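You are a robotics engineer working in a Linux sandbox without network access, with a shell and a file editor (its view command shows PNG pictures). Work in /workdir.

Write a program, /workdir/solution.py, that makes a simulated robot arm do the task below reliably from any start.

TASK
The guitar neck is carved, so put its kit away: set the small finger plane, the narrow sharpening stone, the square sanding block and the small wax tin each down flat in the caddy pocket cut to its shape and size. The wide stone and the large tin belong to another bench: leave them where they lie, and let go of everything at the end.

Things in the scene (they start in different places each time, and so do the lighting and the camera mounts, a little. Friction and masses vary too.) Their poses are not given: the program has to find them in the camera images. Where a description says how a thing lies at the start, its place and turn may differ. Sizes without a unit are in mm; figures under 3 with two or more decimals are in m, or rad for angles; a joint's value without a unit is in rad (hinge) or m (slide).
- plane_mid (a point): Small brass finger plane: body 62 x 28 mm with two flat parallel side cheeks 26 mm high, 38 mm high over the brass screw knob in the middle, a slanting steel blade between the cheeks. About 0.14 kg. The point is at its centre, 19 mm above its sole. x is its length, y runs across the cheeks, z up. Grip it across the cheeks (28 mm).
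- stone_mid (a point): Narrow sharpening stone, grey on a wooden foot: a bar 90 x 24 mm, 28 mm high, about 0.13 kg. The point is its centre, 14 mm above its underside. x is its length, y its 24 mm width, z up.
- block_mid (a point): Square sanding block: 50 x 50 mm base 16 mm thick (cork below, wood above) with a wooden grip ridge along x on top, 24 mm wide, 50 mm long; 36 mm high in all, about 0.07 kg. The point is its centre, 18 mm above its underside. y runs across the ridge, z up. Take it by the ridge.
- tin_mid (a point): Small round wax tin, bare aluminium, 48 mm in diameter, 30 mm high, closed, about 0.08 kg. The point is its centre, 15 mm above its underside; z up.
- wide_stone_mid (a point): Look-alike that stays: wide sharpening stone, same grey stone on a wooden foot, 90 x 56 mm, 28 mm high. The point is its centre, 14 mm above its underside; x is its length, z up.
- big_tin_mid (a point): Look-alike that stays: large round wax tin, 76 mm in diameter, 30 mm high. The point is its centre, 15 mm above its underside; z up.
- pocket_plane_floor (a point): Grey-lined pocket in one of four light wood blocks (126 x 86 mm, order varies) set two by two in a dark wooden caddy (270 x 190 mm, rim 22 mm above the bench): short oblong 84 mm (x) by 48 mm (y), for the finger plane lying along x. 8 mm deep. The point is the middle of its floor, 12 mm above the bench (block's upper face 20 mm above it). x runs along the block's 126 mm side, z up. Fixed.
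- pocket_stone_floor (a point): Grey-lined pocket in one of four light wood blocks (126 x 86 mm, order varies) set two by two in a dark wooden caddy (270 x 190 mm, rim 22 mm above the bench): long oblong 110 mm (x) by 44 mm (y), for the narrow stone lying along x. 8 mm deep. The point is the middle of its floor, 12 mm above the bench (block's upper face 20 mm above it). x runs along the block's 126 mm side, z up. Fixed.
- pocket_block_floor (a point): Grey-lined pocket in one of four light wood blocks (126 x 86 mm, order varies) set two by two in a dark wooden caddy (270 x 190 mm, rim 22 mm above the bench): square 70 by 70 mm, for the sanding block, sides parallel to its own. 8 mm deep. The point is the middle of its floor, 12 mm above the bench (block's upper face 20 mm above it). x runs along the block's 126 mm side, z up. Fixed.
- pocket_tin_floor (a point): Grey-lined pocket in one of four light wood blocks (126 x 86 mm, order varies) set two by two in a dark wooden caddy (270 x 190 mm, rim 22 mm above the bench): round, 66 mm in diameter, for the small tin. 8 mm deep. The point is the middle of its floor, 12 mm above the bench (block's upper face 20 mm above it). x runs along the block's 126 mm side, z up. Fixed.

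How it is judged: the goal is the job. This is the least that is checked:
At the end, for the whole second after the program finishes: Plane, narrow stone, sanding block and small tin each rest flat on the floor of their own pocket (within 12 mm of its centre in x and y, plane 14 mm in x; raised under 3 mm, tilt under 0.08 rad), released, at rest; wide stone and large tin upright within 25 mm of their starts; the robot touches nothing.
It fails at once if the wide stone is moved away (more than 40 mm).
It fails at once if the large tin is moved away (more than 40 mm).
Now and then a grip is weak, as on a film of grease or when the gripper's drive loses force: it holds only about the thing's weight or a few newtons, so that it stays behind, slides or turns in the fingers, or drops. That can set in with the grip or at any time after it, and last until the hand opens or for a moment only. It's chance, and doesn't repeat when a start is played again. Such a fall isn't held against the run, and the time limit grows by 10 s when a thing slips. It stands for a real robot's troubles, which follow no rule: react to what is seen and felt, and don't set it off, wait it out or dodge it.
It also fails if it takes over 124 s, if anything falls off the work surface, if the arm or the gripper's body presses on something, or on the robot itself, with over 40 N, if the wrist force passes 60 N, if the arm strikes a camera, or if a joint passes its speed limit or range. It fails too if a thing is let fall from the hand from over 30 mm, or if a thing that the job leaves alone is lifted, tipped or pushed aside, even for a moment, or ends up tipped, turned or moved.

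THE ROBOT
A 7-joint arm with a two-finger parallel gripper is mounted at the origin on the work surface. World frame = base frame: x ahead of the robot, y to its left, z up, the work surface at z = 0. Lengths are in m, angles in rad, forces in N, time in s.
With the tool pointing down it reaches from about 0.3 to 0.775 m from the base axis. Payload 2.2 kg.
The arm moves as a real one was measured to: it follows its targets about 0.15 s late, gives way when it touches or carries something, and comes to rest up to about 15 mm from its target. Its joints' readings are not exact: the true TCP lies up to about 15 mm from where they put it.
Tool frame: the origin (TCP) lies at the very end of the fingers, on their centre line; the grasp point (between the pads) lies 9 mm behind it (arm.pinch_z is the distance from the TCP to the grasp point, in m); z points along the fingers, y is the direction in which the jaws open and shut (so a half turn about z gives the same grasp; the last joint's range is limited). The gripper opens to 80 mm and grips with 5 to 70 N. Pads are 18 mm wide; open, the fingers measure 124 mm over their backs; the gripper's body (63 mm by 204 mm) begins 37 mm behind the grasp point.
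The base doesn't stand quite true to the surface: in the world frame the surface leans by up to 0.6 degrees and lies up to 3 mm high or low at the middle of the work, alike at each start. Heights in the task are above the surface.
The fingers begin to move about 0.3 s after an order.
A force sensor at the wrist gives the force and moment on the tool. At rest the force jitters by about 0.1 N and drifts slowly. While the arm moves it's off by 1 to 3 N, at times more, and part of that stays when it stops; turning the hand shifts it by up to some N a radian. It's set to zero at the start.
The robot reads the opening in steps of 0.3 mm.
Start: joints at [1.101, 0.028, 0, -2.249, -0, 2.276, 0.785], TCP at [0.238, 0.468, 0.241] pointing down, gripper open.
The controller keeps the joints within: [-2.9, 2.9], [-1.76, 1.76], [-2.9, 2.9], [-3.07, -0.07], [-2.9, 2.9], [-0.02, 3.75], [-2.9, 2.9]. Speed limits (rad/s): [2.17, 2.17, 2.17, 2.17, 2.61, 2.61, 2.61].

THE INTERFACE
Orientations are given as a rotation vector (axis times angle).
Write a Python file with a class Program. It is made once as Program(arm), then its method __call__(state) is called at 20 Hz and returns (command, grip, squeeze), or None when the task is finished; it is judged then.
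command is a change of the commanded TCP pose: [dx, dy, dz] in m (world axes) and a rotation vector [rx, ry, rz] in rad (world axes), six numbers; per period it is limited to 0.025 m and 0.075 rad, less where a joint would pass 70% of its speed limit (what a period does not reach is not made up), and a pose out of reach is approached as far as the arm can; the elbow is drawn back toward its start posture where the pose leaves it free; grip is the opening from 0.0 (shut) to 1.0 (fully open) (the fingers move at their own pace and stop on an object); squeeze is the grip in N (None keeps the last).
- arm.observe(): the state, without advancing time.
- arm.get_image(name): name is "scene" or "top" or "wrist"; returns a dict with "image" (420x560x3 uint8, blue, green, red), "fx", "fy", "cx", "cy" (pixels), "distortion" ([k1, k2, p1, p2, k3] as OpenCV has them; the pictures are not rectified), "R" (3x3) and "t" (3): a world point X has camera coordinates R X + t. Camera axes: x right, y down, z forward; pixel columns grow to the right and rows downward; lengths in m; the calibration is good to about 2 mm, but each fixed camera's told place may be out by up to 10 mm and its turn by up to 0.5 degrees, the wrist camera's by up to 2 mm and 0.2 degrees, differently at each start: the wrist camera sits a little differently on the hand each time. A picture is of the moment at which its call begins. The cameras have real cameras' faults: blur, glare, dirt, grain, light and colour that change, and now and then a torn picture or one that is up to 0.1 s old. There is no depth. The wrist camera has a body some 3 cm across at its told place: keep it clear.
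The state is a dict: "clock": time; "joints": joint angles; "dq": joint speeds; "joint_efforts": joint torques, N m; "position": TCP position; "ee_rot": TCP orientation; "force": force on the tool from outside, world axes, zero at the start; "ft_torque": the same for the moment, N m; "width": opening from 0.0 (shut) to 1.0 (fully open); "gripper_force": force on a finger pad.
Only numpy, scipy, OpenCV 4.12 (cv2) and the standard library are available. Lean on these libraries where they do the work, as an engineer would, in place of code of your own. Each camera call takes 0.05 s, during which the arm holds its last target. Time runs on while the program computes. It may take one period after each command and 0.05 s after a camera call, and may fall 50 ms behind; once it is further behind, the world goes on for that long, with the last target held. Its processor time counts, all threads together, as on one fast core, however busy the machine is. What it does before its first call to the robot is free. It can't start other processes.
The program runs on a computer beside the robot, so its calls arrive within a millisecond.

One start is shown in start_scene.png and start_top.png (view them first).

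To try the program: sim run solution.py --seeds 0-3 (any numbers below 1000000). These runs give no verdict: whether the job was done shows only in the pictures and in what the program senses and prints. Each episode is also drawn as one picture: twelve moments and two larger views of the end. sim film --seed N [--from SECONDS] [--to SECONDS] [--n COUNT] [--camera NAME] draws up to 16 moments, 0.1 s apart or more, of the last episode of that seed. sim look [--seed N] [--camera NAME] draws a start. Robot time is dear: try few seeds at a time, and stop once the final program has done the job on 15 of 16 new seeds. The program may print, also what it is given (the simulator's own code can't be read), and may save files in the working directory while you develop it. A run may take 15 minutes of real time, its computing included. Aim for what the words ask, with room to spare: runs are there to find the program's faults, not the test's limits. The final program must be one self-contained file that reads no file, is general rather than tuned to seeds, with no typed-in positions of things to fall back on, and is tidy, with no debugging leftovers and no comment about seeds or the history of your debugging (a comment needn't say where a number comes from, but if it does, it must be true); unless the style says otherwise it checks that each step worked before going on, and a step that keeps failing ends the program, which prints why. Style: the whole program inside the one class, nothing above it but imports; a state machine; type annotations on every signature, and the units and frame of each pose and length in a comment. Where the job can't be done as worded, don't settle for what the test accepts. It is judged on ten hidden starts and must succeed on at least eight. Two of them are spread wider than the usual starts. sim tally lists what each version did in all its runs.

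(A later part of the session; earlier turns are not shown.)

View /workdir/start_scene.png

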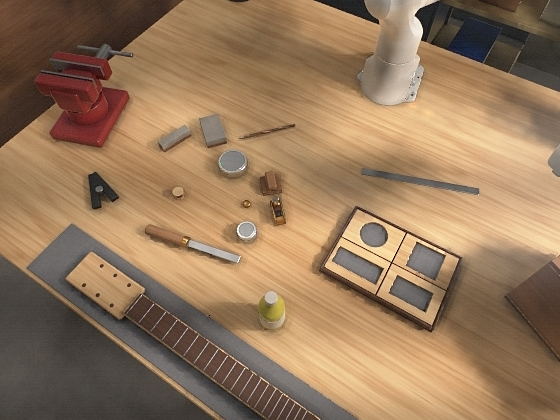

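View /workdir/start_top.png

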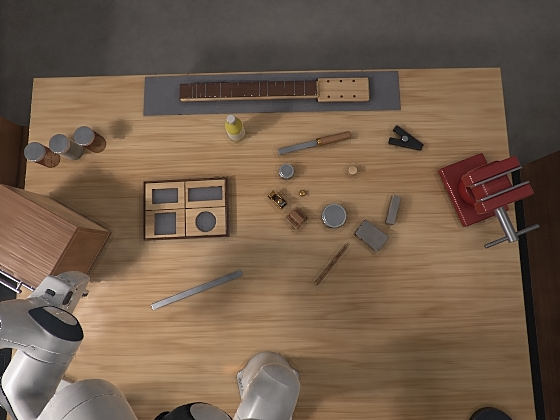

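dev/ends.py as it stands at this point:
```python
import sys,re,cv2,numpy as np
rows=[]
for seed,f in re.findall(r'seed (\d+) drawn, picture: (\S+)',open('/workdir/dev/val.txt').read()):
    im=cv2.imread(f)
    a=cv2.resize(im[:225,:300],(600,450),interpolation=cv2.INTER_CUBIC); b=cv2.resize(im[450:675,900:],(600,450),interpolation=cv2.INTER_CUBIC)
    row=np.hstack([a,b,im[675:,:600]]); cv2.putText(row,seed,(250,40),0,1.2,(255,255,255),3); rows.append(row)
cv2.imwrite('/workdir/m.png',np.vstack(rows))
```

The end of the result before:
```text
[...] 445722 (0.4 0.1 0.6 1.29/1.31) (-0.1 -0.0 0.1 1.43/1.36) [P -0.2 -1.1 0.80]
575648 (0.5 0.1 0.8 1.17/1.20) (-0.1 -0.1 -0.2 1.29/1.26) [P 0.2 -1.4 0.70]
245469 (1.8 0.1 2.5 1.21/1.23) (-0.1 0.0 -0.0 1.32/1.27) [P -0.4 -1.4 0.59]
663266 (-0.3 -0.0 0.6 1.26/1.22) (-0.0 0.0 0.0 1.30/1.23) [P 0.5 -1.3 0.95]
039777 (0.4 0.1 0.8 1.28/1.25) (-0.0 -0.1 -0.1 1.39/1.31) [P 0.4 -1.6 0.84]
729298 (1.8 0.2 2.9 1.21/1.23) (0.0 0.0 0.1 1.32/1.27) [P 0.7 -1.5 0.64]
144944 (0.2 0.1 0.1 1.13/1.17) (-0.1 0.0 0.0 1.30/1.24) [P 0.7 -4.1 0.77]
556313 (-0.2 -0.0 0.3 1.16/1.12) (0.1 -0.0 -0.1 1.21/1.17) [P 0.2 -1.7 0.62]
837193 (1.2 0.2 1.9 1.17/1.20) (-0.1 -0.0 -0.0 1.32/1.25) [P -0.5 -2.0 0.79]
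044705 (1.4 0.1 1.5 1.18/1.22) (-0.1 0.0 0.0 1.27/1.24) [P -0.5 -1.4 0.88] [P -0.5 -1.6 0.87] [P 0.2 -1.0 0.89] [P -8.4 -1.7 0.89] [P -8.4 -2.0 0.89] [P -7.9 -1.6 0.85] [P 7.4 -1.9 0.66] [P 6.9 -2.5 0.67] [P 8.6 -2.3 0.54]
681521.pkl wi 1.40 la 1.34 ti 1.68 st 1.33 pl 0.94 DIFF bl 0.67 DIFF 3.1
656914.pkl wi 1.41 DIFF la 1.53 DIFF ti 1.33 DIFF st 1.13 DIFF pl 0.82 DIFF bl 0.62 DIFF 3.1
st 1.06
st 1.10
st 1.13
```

```bash
cd /workdir && awk 'length>117' solution.py; python3 -m pyflakes solution.py; md5sum solution.py; sim run solution.py --seeds 603,700,701,702 | tee dev/val.txt | grep -v -E "drawn|printed:" | sed 's/(forces.*limit)//'; python3 dev/ends.py
```

View /workdir/m.png

```text
5136658fbfa0396dc56094b0a67a7d4b  solution.py
seed 603: ran (90.1 s, 2.2 s of it while the program computed)
  peaks : {'wrist_N': 5.21, 'joint_speed': 0.54}
    the block is not held firmly
    the kit is put away
seed 700: ran (90.91 s, 1.66 s of it while the program computed)
  peaks : {'wrist_N': 5.04, 'joint_speed': 0.48}
    the stone is not held firmly
    the kit is put away
seed 701: ran (80.73 s, 2.23 s of it while the program computed)
  peaks : {'wrist_N': 4.95, 'joint_speed': 0.58}
    the kit is put away
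seed 702: ran (89.95 s, 3.4 s of it while the program computed)
  peaks : {'wrist_N': 4.07, 'joint_speed': 0.57}
    the plane is not held firmly
    the kit is put away
4 run
```

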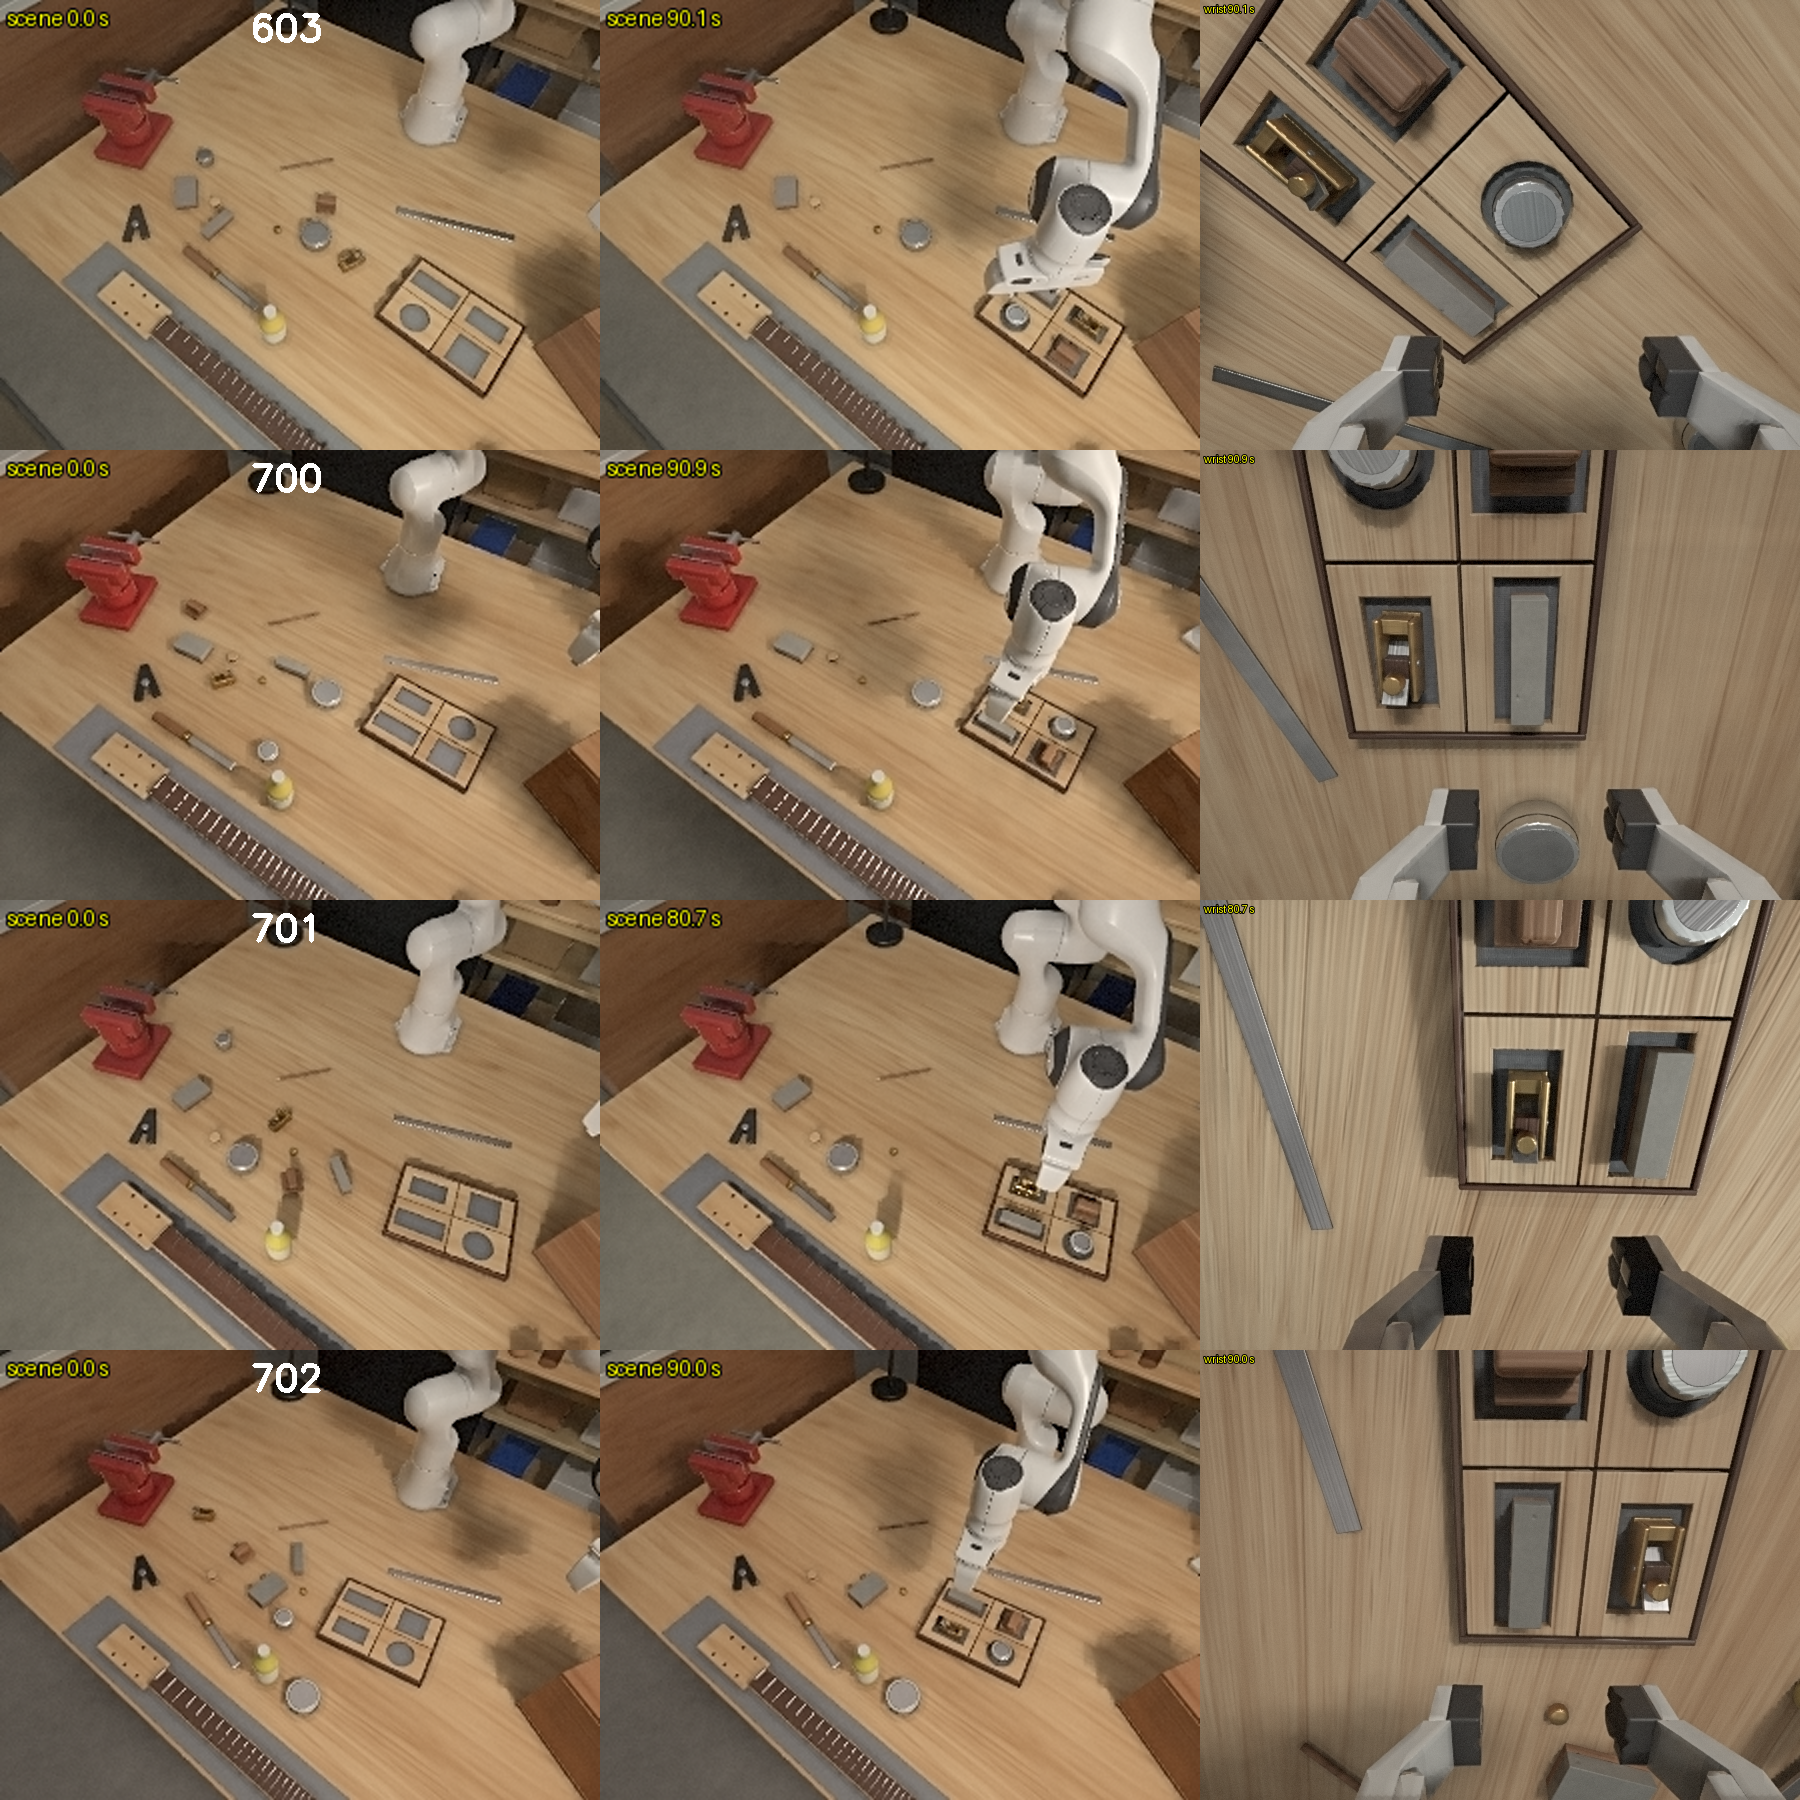

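```bash
cd /workdir && python3 - <<'E'
s=open('dev/ends.py').read()
s=s.replace("    row=np.hstack([a,","    ga,gb=[cv2.cvtColor(x,6).astype(np.float32) for x in(a,b)]; ga,gb=[np.clip(g/cv2.medianBlur(g.astype(np.uint8),51).clip(10)*150,0,255).astype(np.uint8) for g in(ga,gb)]; a=np.dstack([gb,gb,ga])\n    row=np.hstack([a,")
open('dev/ends.py','w').write(s)
E
python3 dev/ends.py; python3 -c "
import cv2,numpy as np; m=cv2.imread('m.png')[:,:600]; cv2.imwrite('m2.png',np.vstack([np.hstack([m[:450],m[450:900]]),np.hstack([m[900:1350],m[1350:]])]))"; sim run solution.py --seeds 703-706 | tee dev/val.txt | grep -v -E "drawn|printed:" | sed 's/(forces.*limit)//'; python3 dev/ends.py
```

View /workdir/m2.png

View /workdir/m.png

```text
seed 703: ran (104.34 s, 2.34 s of it while the program computed)
  peaks : {'wrist_N': 4.53, 'joint_speed': 0.6}
    the block is not held firmly
    the tin is not held firmly
    the tin was lost on the way to its pocket
    the tin is not held firmly
    the kit is put away
seed 704: ran (78.79 s, 2.09 s of it while the program computed)
  peaks : {'wrist_N': 6.11, 'joint_speed': 0.57}
    the kit is put away
seed 705: ran (76.33 s, 2.27 s of it while the program computed)
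  peaks : {'wrist_N': 5.13, 'joint_speed': 0.48}
    the kit is put away
seed 706: ran (80.34 s, 2.34 s of it while the program computed)
  peaks : {'wrist_N': 5.56, 'joint_speed': 0.55}
    the kit is put away
4 run
```

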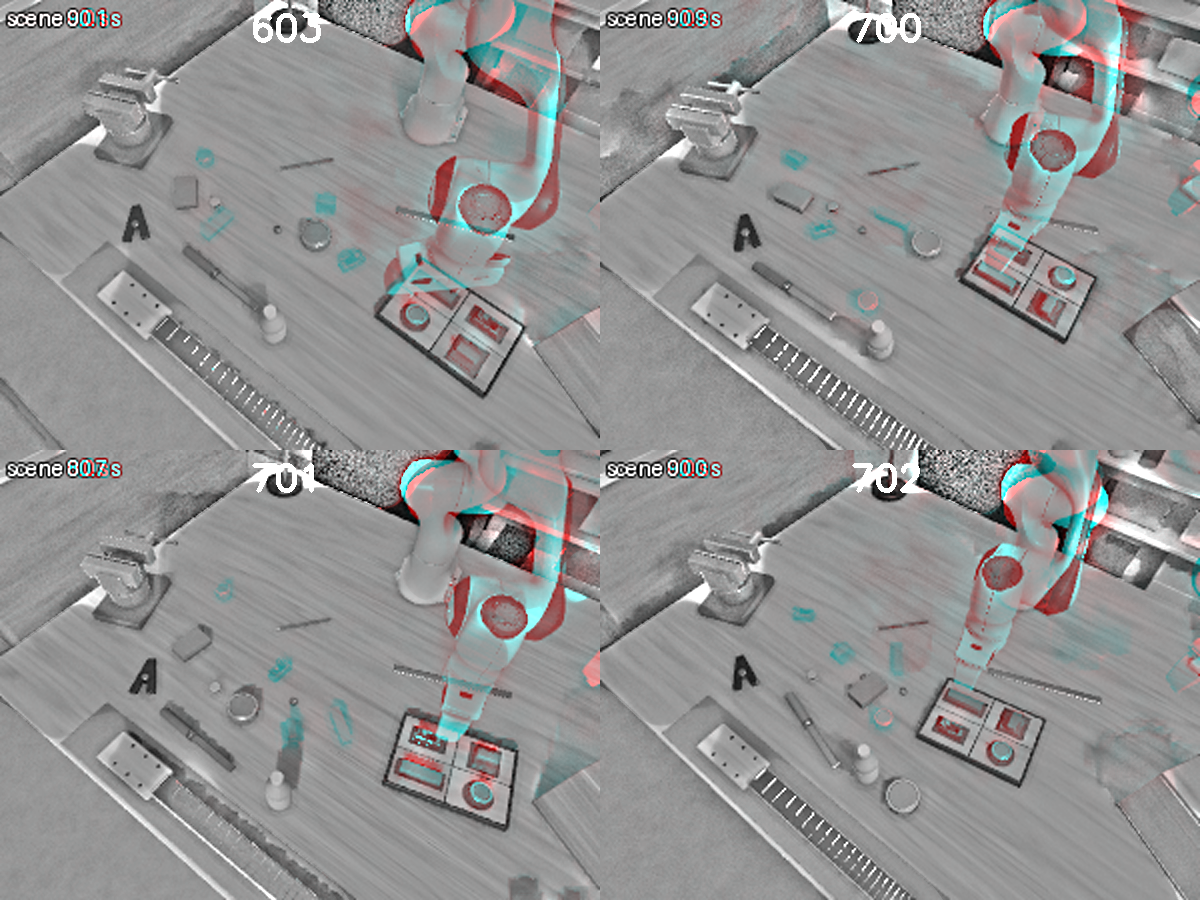

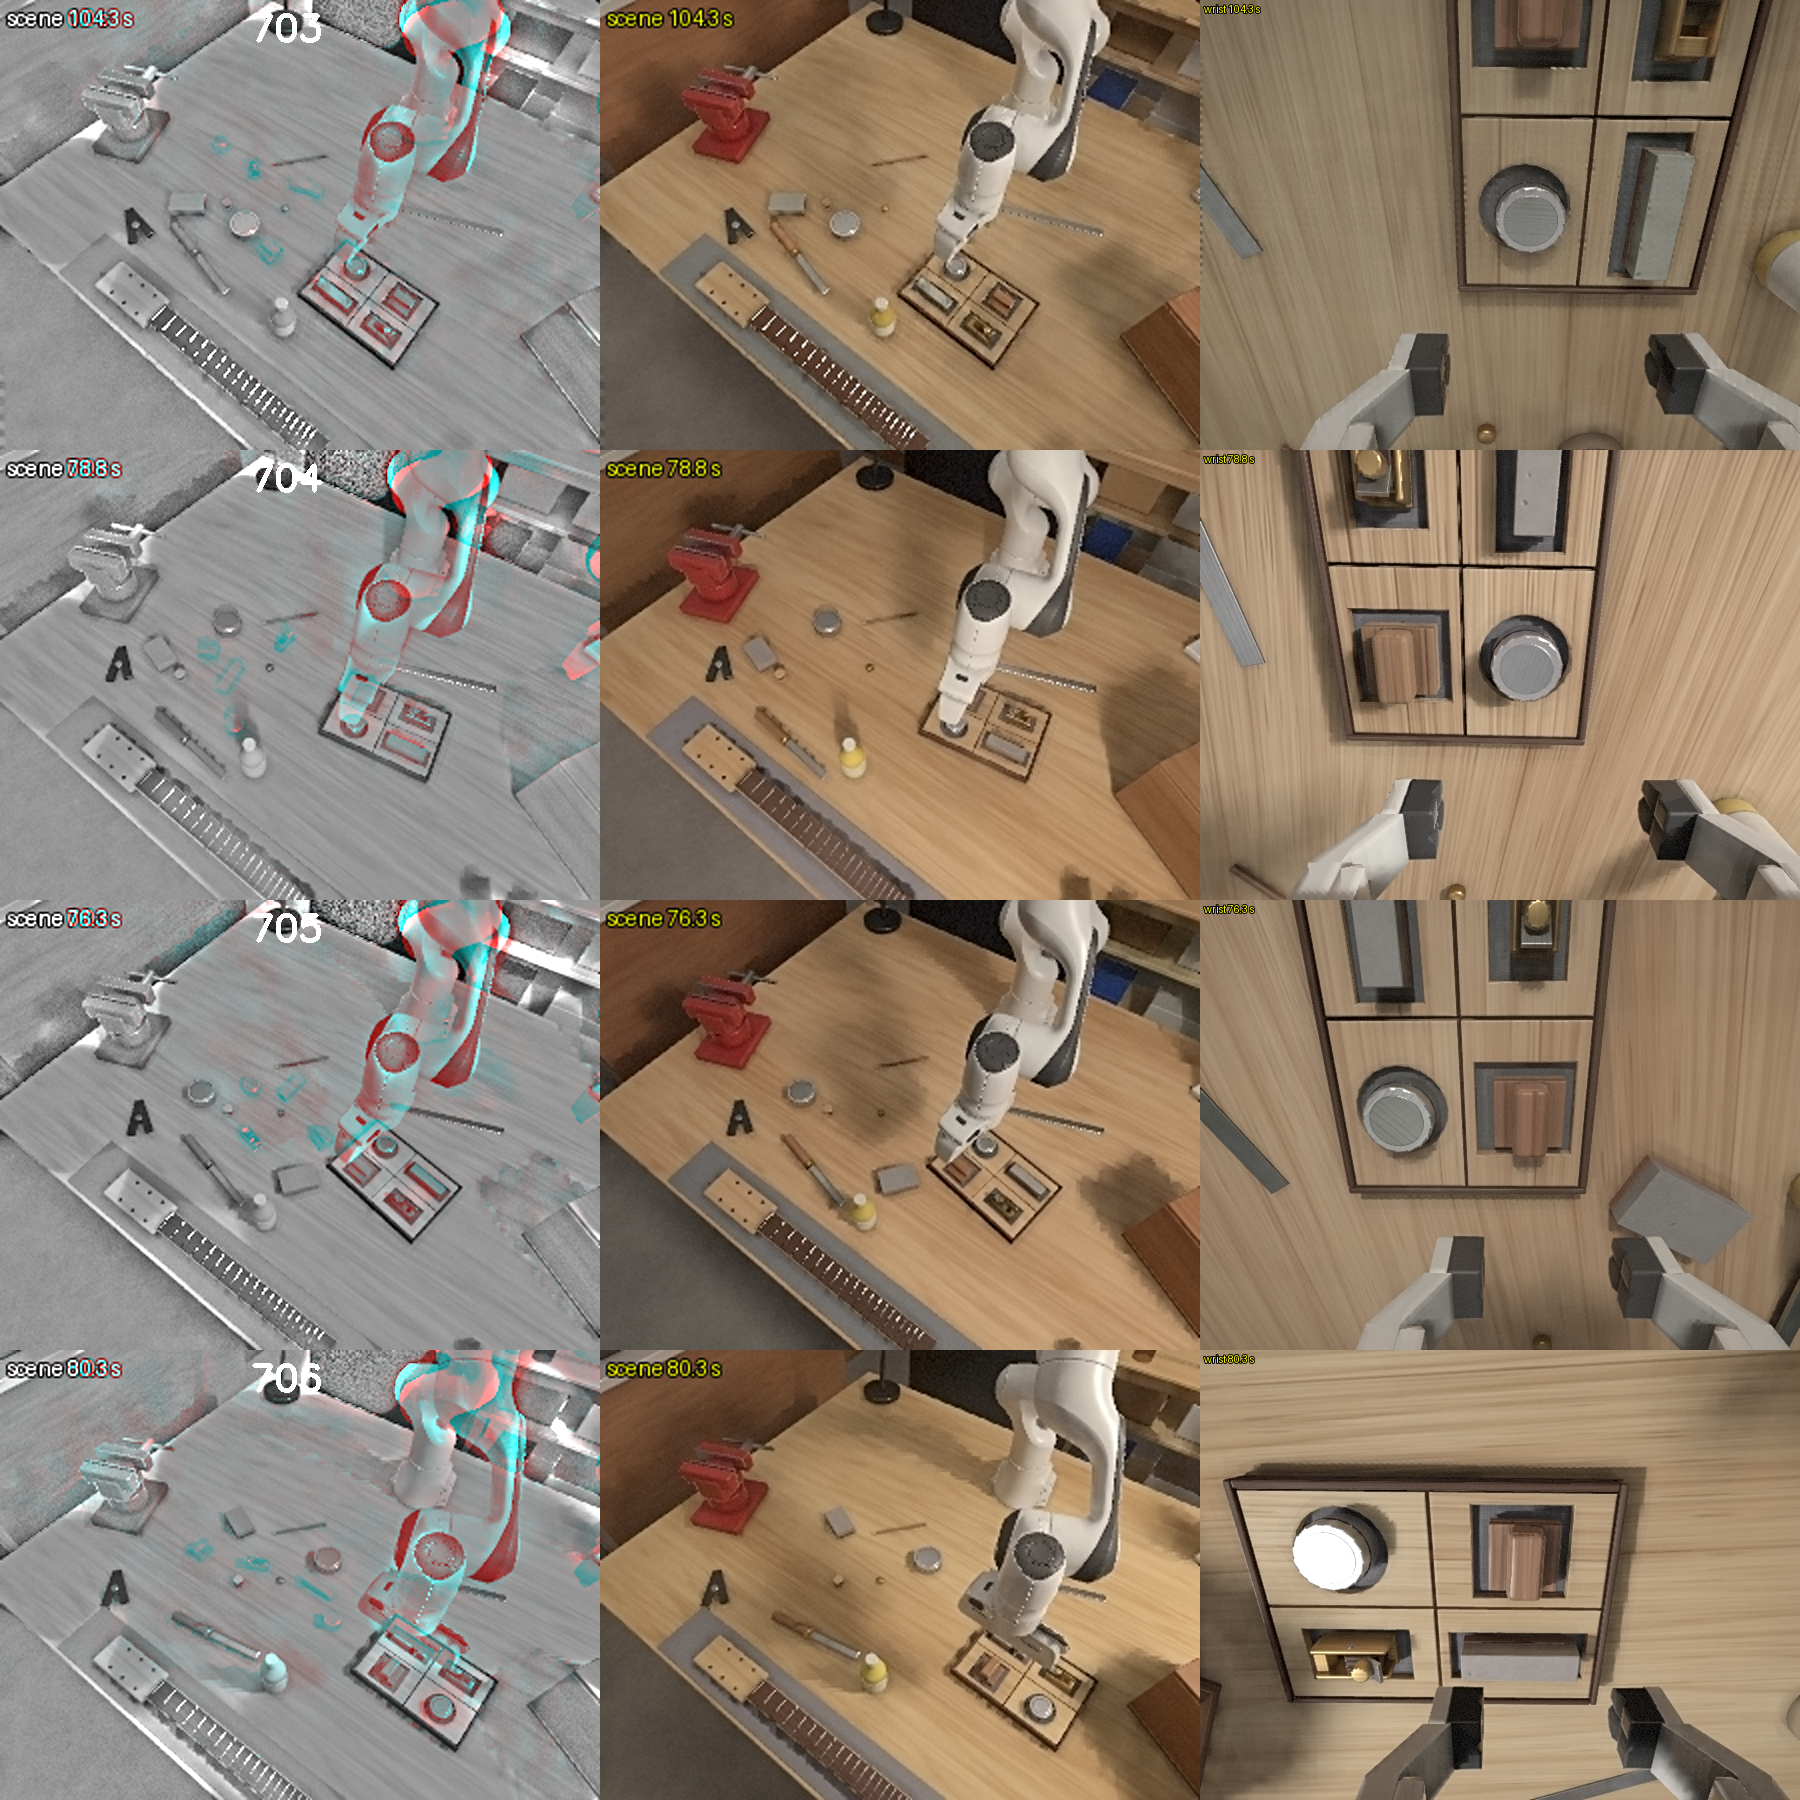

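```bash
cd /workdir && sim run solution.py --seeds 707-710 | tee dev/val.txt | grep -v -E "drawn|printed:" | sed 's/(forces.*limit)//'; python3 dev/ends.py
```

View /workdir/m.png

```text
seed 707: ran (79.62 s, 2.02 s of it while the program computed)
  peaks : {'wrist_N': 4.17, 'joint_speed': 0.48}
    the kit is put away
seed 708: ran (82.81 s, 1.96 s of it while the program computed)
  peaks : {'wrist_N': 5.77, 'joint_speed': 0.48}
    the kit is put away
seed 709: ran (84.31 s, 1.86 s of it while the program computed)
  peaks : {'wrist_N': 5.32, 'joint_speed': 0.55}
    the kit is put away
seed 710: ran (83.33 s, 1.82 s of it while the program computed)
  peaks : {'wrist_N': 5.18, 'joint_speed': 0.59}
    the kit is put away
4 run
```

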